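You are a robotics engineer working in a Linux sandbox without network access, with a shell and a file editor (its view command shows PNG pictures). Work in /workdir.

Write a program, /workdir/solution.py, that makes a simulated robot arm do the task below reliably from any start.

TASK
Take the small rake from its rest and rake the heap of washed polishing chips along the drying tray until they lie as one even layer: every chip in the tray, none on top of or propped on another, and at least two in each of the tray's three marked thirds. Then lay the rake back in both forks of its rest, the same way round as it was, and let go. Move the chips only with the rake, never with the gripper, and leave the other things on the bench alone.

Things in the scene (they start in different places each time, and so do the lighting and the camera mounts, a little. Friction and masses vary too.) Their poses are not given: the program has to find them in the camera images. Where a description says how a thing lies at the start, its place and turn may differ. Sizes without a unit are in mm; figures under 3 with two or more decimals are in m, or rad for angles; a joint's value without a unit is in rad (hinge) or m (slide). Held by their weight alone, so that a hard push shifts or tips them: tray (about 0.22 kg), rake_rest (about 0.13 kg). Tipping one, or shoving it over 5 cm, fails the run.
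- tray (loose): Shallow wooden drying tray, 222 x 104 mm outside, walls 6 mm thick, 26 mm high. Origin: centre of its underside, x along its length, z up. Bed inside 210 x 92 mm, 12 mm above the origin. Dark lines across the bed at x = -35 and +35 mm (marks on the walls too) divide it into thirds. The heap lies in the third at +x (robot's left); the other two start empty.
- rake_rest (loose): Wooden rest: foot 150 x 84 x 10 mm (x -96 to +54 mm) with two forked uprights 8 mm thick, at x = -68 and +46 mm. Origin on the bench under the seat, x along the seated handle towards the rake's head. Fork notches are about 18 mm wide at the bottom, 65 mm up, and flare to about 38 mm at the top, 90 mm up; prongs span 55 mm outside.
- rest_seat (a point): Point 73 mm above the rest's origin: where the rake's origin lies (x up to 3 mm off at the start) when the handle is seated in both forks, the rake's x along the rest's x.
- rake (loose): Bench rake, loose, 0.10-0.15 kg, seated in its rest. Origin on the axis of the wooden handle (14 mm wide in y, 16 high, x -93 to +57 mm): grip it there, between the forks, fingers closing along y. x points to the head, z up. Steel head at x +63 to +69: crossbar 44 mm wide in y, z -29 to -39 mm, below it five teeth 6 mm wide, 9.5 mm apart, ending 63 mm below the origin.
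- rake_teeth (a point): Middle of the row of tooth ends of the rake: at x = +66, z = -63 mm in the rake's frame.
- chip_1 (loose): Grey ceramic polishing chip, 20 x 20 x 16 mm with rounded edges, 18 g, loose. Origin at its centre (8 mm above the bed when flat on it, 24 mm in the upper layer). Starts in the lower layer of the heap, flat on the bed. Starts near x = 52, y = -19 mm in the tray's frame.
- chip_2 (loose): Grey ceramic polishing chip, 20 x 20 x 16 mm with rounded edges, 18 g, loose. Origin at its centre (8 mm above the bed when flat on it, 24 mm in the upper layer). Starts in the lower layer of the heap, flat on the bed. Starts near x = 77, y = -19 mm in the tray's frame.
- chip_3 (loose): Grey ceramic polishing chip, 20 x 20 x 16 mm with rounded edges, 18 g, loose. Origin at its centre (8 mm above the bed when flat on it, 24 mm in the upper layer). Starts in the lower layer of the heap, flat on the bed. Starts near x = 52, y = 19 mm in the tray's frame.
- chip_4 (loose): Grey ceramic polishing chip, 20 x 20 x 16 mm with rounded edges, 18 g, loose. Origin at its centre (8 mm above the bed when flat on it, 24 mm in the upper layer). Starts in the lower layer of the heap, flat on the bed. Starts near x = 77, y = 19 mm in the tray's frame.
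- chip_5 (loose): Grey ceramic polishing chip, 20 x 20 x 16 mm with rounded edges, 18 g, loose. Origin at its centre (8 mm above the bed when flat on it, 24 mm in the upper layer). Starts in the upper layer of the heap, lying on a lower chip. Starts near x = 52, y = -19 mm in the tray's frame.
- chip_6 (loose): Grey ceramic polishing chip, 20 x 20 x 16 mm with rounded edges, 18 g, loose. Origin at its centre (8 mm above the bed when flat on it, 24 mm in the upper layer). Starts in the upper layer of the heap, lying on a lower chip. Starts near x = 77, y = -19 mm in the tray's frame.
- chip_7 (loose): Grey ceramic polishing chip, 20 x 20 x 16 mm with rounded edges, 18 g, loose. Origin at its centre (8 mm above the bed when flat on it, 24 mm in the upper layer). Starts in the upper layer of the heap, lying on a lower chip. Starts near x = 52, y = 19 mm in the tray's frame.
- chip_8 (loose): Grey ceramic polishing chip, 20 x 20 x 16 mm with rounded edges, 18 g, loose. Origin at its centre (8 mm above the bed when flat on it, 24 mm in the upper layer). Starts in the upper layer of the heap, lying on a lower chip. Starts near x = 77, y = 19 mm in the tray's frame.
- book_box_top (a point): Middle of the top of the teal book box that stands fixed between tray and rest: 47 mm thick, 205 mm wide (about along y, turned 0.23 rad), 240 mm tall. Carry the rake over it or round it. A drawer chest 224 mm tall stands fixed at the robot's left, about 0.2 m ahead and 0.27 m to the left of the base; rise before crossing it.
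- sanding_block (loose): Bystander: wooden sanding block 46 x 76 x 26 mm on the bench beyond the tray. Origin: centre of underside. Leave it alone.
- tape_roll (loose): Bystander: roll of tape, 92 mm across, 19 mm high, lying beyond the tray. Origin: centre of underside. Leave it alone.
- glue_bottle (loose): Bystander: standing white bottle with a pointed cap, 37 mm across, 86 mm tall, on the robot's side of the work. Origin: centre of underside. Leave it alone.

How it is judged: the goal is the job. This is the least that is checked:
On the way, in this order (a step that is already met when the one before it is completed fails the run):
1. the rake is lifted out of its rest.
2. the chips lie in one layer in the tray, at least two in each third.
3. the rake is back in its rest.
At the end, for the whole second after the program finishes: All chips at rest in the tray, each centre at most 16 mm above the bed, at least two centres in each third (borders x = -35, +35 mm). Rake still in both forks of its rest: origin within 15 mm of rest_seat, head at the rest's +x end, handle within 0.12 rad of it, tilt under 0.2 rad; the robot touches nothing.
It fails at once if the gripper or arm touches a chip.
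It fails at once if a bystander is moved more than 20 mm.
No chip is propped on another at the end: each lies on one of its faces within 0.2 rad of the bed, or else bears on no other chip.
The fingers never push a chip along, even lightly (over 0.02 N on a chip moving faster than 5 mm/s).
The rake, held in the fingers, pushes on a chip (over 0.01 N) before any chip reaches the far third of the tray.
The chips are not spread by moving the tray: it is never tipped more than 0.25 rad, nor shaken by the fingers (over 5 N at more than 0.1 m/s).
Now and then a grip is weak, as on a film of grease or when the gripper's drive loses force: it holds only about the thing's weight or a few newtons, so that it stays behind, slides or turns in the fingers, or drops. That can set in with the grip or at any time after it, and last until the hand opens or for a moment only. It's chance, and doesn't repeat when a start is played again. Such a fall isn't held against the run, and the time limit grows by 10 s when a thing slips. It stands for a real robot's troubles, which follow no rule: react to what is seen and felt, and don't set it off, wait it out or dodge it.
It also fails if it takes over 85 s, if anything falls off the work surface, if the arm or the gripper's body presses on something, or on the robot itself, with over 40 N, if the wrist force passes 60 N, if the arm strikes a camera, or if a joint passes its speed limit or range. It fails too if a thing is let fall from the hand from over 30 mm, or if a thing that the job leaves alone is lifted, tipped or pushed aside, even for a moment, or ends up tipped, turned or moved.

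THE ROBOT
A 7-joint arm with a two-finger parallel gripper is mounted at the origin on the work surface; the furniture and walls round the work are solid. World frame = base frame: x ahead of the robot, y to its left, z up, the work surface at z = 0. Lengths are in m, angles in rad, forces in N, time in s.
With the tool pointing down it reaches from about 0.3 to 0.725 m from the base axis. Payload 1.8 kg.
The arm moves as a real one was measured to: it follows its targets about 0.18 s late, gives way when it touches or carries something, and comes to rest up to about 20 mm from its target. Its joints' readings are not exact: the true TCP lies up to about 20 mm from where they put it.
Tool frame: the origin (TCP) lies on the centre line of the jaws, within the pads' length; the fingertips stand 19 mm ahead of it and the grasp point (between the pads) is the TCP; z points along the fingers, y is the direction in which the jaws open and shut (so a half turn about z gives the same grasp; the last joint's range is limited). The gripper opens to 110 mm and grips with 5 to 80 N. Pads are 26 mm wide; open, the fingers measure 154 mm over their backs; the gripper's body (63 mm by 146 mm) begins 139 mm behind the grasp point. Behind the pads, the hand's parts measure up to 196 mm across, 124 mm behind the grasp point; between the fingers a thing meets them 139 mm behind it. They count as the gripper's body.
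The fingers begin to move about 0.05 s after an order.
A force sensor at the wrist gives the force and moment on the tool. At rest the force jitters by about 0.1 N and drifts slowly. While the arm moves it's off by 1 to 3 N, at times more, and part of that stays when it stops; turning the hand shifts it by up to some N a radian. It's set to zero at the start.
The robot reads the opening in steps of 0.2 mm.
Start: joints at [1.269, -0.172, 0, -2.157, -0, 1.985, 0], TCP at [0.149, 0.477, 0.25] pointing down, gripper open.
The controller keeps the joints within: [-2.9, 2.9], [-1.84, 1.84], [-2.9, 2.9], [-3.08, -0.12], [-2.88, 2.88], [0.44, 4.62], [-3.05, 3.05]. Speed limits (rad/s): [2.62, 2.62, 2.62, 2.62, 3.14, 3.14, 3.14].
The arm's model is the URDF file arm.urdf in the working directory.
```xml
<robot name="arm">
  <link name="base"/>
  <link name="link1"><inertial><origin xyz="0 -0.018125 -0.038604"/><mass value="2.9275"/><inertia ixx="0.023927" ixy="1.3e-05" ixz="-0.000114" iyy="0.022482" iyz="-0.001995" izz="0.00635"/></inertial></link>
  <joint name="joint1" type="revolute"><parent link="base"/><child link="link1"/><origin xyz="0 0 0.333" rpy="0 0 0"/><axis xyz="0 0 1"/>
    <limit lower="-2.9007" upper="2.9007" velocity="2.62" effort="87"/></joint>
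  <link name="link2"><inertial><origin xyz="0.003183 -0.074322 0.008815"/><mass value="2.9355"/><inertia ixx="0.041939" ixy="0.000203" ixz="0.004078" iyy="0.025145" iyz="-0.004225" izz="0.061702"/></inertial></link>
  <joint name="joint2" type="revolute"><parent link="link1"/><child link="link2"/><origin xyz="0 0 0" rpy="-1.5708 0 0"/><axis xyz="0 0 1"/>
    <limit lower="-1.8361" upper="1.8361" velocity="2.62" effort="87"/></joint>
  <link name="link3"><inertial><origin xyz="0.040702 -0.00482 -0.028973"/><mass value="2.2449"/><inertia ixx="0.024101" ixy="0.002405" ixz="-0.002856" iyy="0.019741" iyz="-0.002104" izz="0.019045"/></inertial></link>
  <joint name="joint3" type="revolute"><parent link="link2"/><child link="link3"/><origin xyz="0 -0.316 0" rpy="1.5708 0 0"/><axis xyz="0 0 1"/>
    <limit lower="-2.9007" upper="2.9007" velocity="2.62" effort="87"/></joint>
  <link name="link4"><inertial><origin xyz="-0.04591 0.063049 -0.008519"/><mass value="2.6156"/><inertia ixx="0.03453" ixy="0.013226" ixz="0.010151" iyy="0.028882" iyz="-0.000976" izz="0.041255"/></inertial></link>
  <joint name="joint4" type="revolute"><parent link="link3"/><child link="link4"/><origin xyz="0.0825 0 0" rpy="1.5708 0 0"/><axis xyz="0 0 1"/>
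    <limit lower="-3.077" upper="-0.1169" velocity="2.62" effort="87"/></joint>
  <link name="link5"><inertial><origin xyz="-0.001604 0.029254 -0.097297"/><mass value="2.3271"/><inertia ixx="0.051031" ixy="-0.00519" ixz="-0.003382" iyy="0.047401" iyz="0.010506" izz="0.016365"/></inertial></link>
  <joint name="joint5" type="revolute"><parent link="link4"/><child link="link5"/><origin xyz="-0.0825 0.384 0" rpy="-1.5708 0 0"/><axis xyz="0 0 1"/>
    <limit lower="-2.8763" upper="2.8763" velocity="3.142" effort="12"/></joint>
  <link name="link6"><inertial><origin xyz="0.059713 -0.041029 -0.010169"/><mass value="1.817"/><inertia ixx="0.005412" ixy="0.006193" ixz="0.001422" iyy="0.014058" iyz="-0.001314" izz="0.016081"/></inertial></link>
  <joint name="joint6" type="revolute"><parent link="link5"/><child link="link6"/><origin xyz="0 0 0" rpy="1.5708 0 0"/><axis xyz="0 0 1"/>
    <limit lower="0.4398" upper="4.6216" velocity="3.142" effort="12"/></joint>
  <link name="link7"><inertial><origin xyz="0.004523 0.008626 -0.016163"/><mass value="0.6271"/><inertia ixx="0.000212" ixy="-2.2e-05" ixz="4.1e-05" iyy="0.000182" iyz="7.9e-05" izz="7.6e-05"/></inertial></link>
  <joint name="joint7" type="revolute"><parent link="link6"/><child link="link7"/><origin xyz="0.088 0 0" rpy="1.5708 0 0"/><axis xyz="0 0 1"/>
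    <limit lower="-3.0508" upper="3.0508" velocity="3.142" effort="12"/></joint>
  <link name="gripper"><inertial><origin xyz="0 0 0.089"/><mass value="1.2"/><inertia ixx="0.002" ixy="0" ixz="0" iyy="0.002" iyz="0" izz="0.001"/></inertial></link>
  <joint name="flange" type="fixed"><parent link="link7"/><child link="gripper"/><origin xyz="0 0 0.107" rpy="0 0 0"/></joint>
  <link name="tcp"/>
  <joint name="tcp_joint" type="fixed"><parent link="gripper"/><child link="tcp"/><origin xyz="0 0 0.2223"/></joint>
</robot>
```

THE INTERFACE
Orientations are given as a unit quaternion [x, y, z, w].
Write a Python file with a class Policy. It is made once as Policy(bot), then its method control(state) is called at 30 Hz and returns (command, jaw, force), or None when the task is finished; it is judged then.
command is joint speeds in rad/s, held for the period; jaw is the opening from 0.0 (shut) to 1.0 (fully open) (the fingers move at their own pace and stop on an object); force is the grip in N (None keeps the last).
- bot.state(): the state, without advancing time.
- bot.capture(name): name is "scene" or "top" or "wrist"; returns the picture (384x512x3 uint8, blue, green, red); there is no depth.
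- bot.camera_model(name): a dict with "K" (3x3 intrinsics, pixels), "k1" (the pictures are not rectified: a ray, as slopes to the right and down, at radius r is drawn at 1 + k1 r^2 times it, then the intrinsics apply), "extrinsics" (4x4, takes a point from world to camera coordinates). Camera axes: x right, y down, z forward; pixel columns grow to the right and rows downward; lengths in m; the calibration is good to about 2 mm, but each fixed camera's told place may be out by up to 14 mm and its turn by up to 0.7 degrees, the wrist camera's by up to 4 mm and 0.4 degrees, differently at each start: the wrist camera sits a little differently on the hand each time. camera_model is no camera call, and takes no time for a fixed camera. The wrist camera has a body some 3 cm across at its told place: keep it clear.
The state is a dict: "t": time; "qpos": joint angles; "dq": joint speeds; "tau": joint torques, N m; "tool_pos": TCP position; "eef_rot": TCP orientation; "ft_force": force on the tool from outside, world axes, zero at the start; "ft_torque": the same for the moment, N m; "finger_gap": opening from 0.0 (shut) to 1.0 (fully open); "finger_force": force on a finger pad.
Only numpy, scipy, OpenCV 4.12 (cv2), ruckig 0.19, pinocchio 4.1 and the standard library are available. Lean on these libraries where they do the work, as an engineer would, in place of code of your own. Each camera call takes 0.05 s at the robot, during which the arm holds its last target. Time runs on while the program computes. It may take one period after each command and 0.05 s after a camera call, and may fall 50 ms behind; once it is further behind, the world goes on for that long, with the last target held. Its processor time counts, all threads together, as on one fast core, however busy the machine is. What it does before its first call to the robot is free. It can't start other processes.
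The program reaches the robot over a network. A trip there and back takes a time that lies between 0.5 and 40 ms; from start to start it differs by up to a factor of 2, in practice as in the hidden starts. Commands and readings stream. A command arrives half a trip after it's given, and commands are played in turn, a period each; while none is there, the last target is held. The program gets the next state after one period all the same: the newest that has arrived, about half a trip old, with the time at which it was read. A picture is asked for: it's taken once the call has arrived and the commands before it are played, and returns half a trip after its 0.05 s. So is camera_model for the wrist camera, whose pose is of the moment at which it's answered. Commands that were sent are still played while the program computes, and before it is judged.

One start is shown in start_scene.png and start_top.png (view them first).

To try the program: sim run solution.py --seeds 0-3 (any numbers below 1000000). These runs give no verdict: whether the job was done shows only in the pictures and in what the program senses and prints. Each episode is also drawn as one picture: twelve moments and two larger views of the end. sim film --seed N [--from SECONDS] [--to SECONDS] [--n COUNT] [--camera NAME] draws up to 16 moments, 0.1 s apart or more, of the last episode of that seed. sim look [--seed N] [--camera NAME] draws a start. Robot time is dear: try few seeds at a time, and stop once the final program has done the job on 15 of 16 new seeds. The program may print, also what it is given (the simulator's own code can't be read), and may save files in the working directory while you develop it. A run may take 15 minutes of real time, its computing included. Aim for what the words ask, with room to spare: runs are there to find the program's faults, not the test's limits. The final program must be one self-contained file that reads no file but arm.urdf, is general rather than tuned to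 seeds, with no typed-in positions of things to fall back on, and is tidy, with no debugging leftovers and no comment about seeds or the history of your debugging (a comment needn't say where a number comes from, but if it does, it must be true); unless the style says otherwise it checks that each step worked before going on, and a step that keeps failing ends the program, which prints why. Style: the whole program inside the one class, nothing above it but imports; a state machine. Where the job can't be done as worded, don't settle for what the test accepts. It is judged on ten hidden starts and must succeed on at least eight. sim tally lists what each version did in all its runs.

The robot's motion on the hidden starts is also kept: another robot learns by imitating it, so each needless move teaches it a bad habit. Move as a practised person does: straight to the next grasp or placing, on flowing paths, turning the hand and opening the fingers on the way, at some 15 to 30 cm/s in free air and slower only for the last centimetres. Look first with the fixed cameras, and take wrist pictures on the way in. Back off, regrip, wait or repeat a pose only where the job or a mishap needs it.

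View /workdir/start_scene.png

View /workdir/start_top.png

```bash
cd /workdir; ls -la; sim --help; nproc; python -V; python -c "import matplotlib; print('mpl')"; python -c "import mujoco"
```

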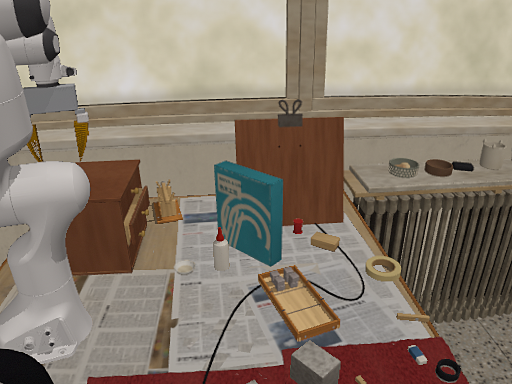

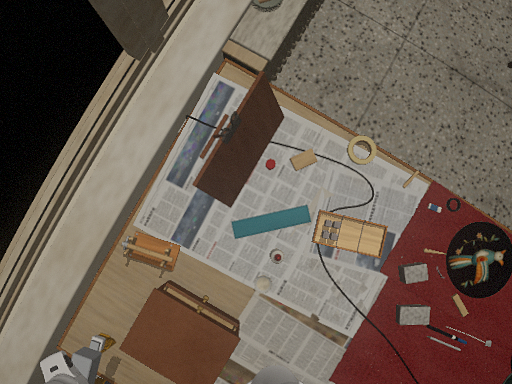

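```text
total 648
drwxr-xr-x  3 agent agent   4096 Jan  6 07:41 .
drwxr-xr-x 23 root  root    4096 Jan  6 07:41 ..
-rw-r--r--  1 agent agent   3548 Jan  1  1970 arm.urdf
drwxr-xr-x  2 agent agent   4096 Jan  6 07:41 pics
-rw-r--r--  1 agent agent 272741 Jan  1  1970 start_scene.png
-rw-r--r--  1 agent agent 370701 Jan  1  1970 start_top.png
usage: sim [-h] {run,look,film,tally} ...

positional arguments:
  {run,look,film,tally}

options:
  -h, --help            show this help message and exit
4
Python 3.13.15
Traceback (most recent call last):
  File "<string>", line 1, in <module>
    import matplotlib; print('mpl')
    ^^^^^^^^^^^^^^^^^
ModuleNotFoundError: No module named 'matplotlib'
```

```bash
cd /workdir; sim run --help; sim look --help; sim film --help; ls pics; python -c "
import cv2
a=cv2.imread('start_top.png');b=cv2.imread('start_scene.png')
cv2.imwrite('/tmp/a.png',cv2.resize(a[170:330,90:410],None,fx=4,fy=4,interpolation=cv2.INTER_CUBIC))
cv2.imwrite('/tmp/b.png',cv2.resize(b[150:350,130:410],None,fx=4,fy=4,interpolation=cv2.INTER_CUBIC))
"
```

View /tmp/a.png

View /tmp/b.png

```text
usage: sim run [-h] [--seeds SEEDS] [--film] program

positional arguments:
  program

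options:
  -h, --help     show this help message and exit
  --seeds SEEDS
  --film
usage: sim look [-h] [--seed SEED] [--camera CAMERA]

options:
  -h, --help       show this help message and exit
  --seed SEED
  --camera CAMERA
usage: sim film [-h] [--seed SEED] [--from START] [--to STOP] [--n N]
                [--camera CAMERA]

options:
  -h, --help       show this help message and exit
  --seed SEED
  --from START
  --to STOP
  --n N
  --camera CAMERA
```

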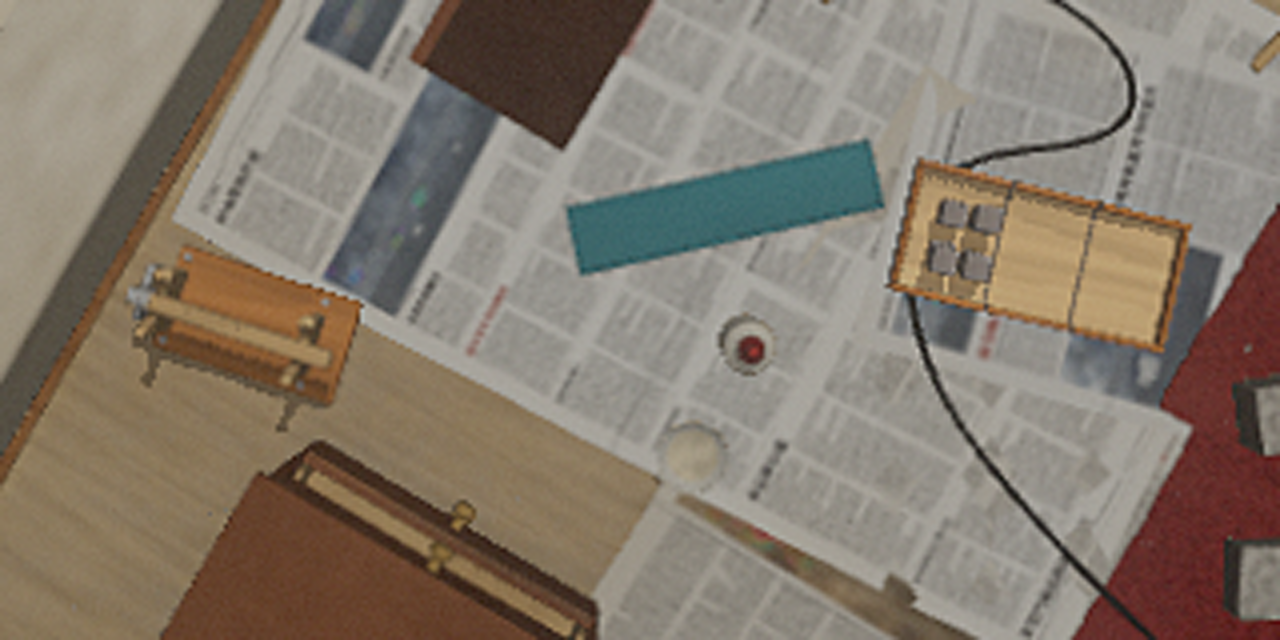

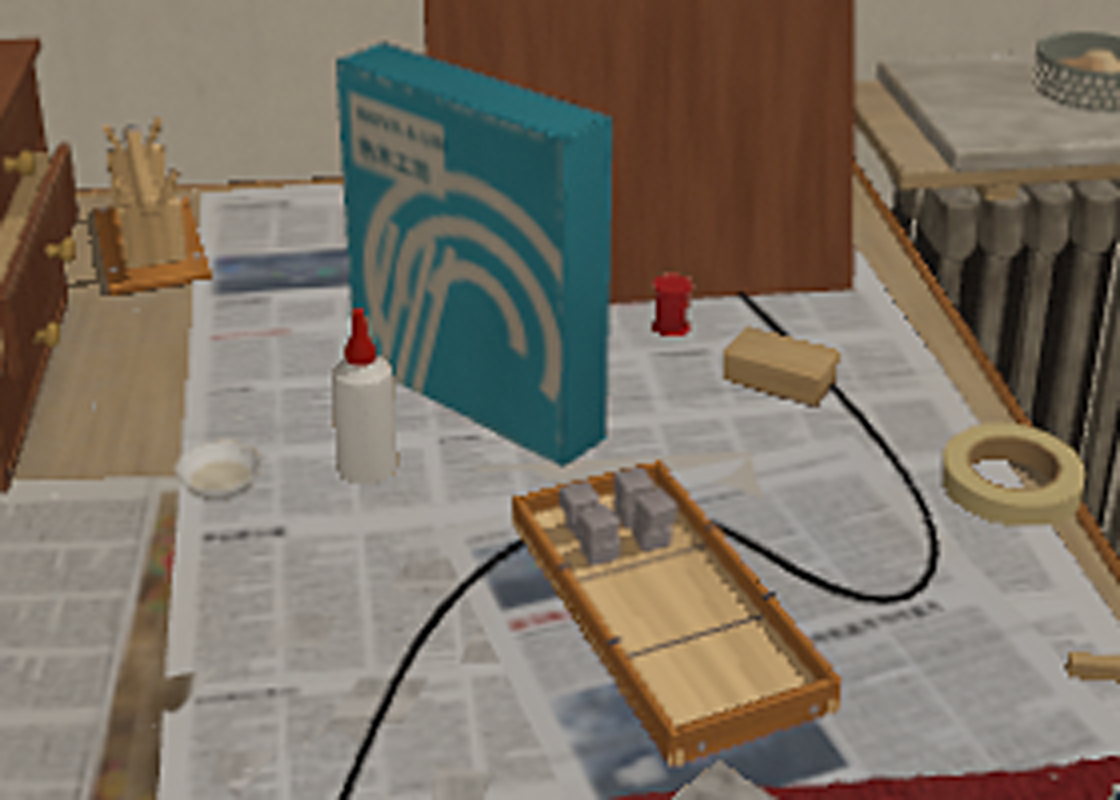

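```bash
cd /workdir; for s in 1 2 3 4 5 6; do sim look --seed $s --camera top; done; sim look --seed 1 --camera wrist;  sim look --seed 1; ls pics
```

```text
picture: /workdir/pics/look_1.png
picture: /workdir/pics/look_2.png
picture: /workdir/pics/look_3.png
picture: /workdir/pics/look_4.png
picture: /workdir/pics/look_5.png
picture: /workdir/pics/look_6.png
picture: /workdir/pics/look_7.png
picture: /workdir/pics/look_8.png
look_1.png
look_2.png
look_3.png
look_4.png
look_5.png
look_6.png
look_7.png
look_8.png
```

```bash
cd /workdir; python -c "
import cv2,numpy as np
im=[cv2.imread(f'pics/look_{i}.png') for i in range(1,9)]
print([i.shape for i in im])
im=[cv2.resize(i,(640,480)) for i in im]+[np.zeros((480,640,3),np.uint8)]
cv2.imwrite('/tmp/a.png',np.vstack([np.hstack(im[i:i+3]) for i in (0,3,6)]))
"
```

View /tmp/a.png

```text
[(384, 512, 3), (384, 512, 3), (384, 512, 3), (384, 512, 3), (384, 512, 3), (384, 512, 3), (384, 512, 3), (384, 512, 3)]
```

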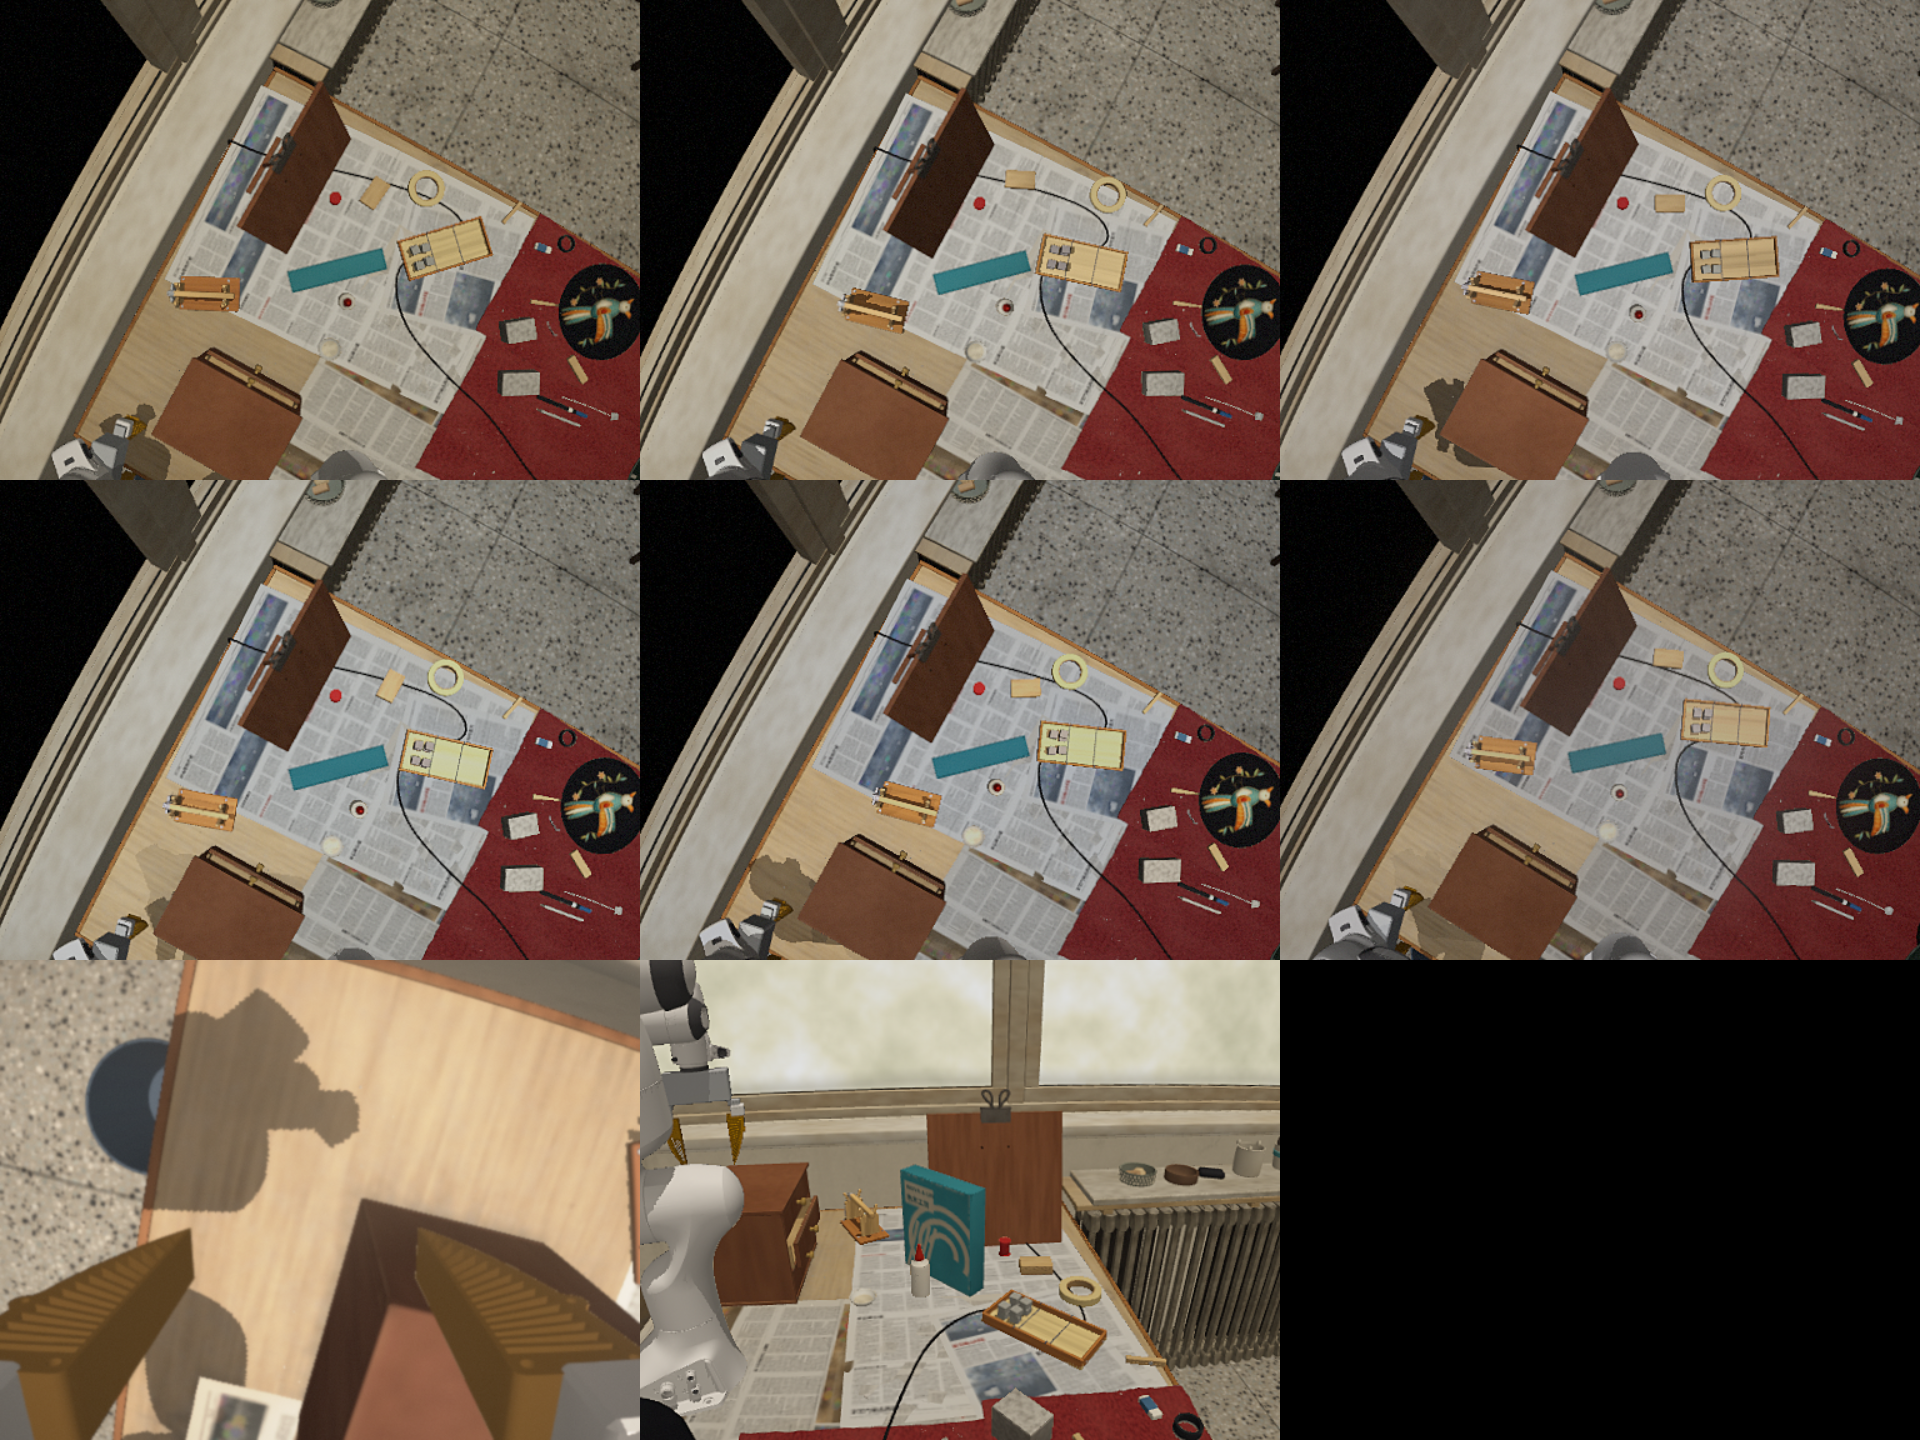

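```bash
cd /workdir; mkdir -p dev; cat > dev/probe0.py <<'E'
import numpy as np, pickle, time, os
class Policy:
    def __init__(s,bot):
        d={}
        for n in ('top','scene','wrist'):
            d[n]=(bot.capture(n),bot.camera_model(n))
        d['state']=bot.state()
        k=len([f for f in os.listdir('dev') if f.startswith('p0_')])
        pickle.dump(d,open(f'dev/p0_{k}.pkl','wb'))
        np.set_printoptions(precision=4,suppress=True)
        if k==0:
            for n in ('top','scene','wrist'): print(n,d[n][1],np.linalg.inv(d[n][1]['extrinsics']))
            print(d['state'])
    def control(s,st): return None
E
sim run dev/probe0.py --seeds 0-0; ls dev
```

```text
seed 0: ran (1.46 s)
  peaks (forces smoothed over 0.04 s; joint_speed as a share of its limit): {'wrist_N': 0.05, 'joint_speed': 0.0}
  printed:
    top {'K': array([[472.1995,   0.    , 255.9577],
           [  0.    , 472.1995, 193.8277],
           [  0.    ,   0.    ,   1.    ]]), 'k1': -0.2001707833230388, 'extrinsics': array([[-0.003 , -1.    ,  0.0009,  0.0865],
           [-0.9977,  0.0029, -0.0684,  0.6266],
           [ 0.0684, -0.0011, -0.9977,  1.4322],
           [ 0.    ,  0.    ,  0.    ,  1.    ]])} [[-0.003  -0.9977  0.0684  0.5274]
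     [-1.      0.0029 -0.0011  0.0863]
     [ 0.0009 -0.0684 -0.9977  1.4716]
     [ 0.      0.      0.      1.    ]]
    scene {'K': array([[400.1513,   0.    , 259.3327],
           [  0.    , 400.1513, 189.7799],
           [  0.    ,   0.    ,   1.    ]]), 'k1': -0.11850910364263456, 'extrinsics': array([[ 0.813 , -0.5812, -0.0353, -0.4445],
           [-0.2642, -0.3142, -0.9119,  0.321 ],
           [ 0.5189,  0.7507, -0.409 ,  0.8779],
           [ 0.    ,  0.    ,  0.    ,  1.    ]])} [[ 0.813  -0.2642  0.5189 -0.0093]
     [-0.5812 -0.3142  0.7507 -0.8165]
     [-0.0353 -0.9119 -0.409   0.636 ]
     [ 0.      0.      0.      1.    ]]
    wrist {'K': array([[381.0181,   0.    , 257.0145],
           [  0.    , 381.0181, 191.9683],
           [  0.    ,   0.    ,   1.    ]]), 'k1': -0.10446929891423833, 'extrinsics': array([[ 0.9547, -0.2975,  0.0001, -0.0056],
           [-0.2887, -0.9264,  0.2418,  0.4529],
           [-0.0718, -0.2309, -0.9703,  0.5764],
           [ 0.    ,  0.    ,  0.    ,  1.    ]])} [[ 0.9547 -0.2887 -0.0718  0.1775]
     [-0.2975 -0.9264 -0.2309  0.551 ]
     [ 0.0001  0.2418 -0.9703  0.4497]
     [ 0.      0.      0.      1.    ]]
    {'t': 0.1583, 'qpos': array([ 1.269 , -0.1681, -0.    , -2.1583, -0.    ,  1.985 ,  0.    ]), 'dq': array([-0.0006, -0.0001, -0.0007,  0.0002, -0.0007,  0.0003, -0.0001]), 'tau': array([ -0.0057, -27.9261,  -0.1523,  25.5594,   0.7422,   2.7226,
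             0.0094]), 'tool_pos': array([0.1483, 0.4765, 0.2476]), 'eef_rot': array([ 0.8054,  0.5928, -0.0021,  0.0015]), 'ft_force': array([-0.0798,  0.0383, -0.074 ]), 'ft_torque': array([0.0084, 0.0042, 0.0045]), 'finger_force': 0.0, 'finger_gap': 0.9994841628959275}
1 run
p0_0.pkl
probe0.py
```

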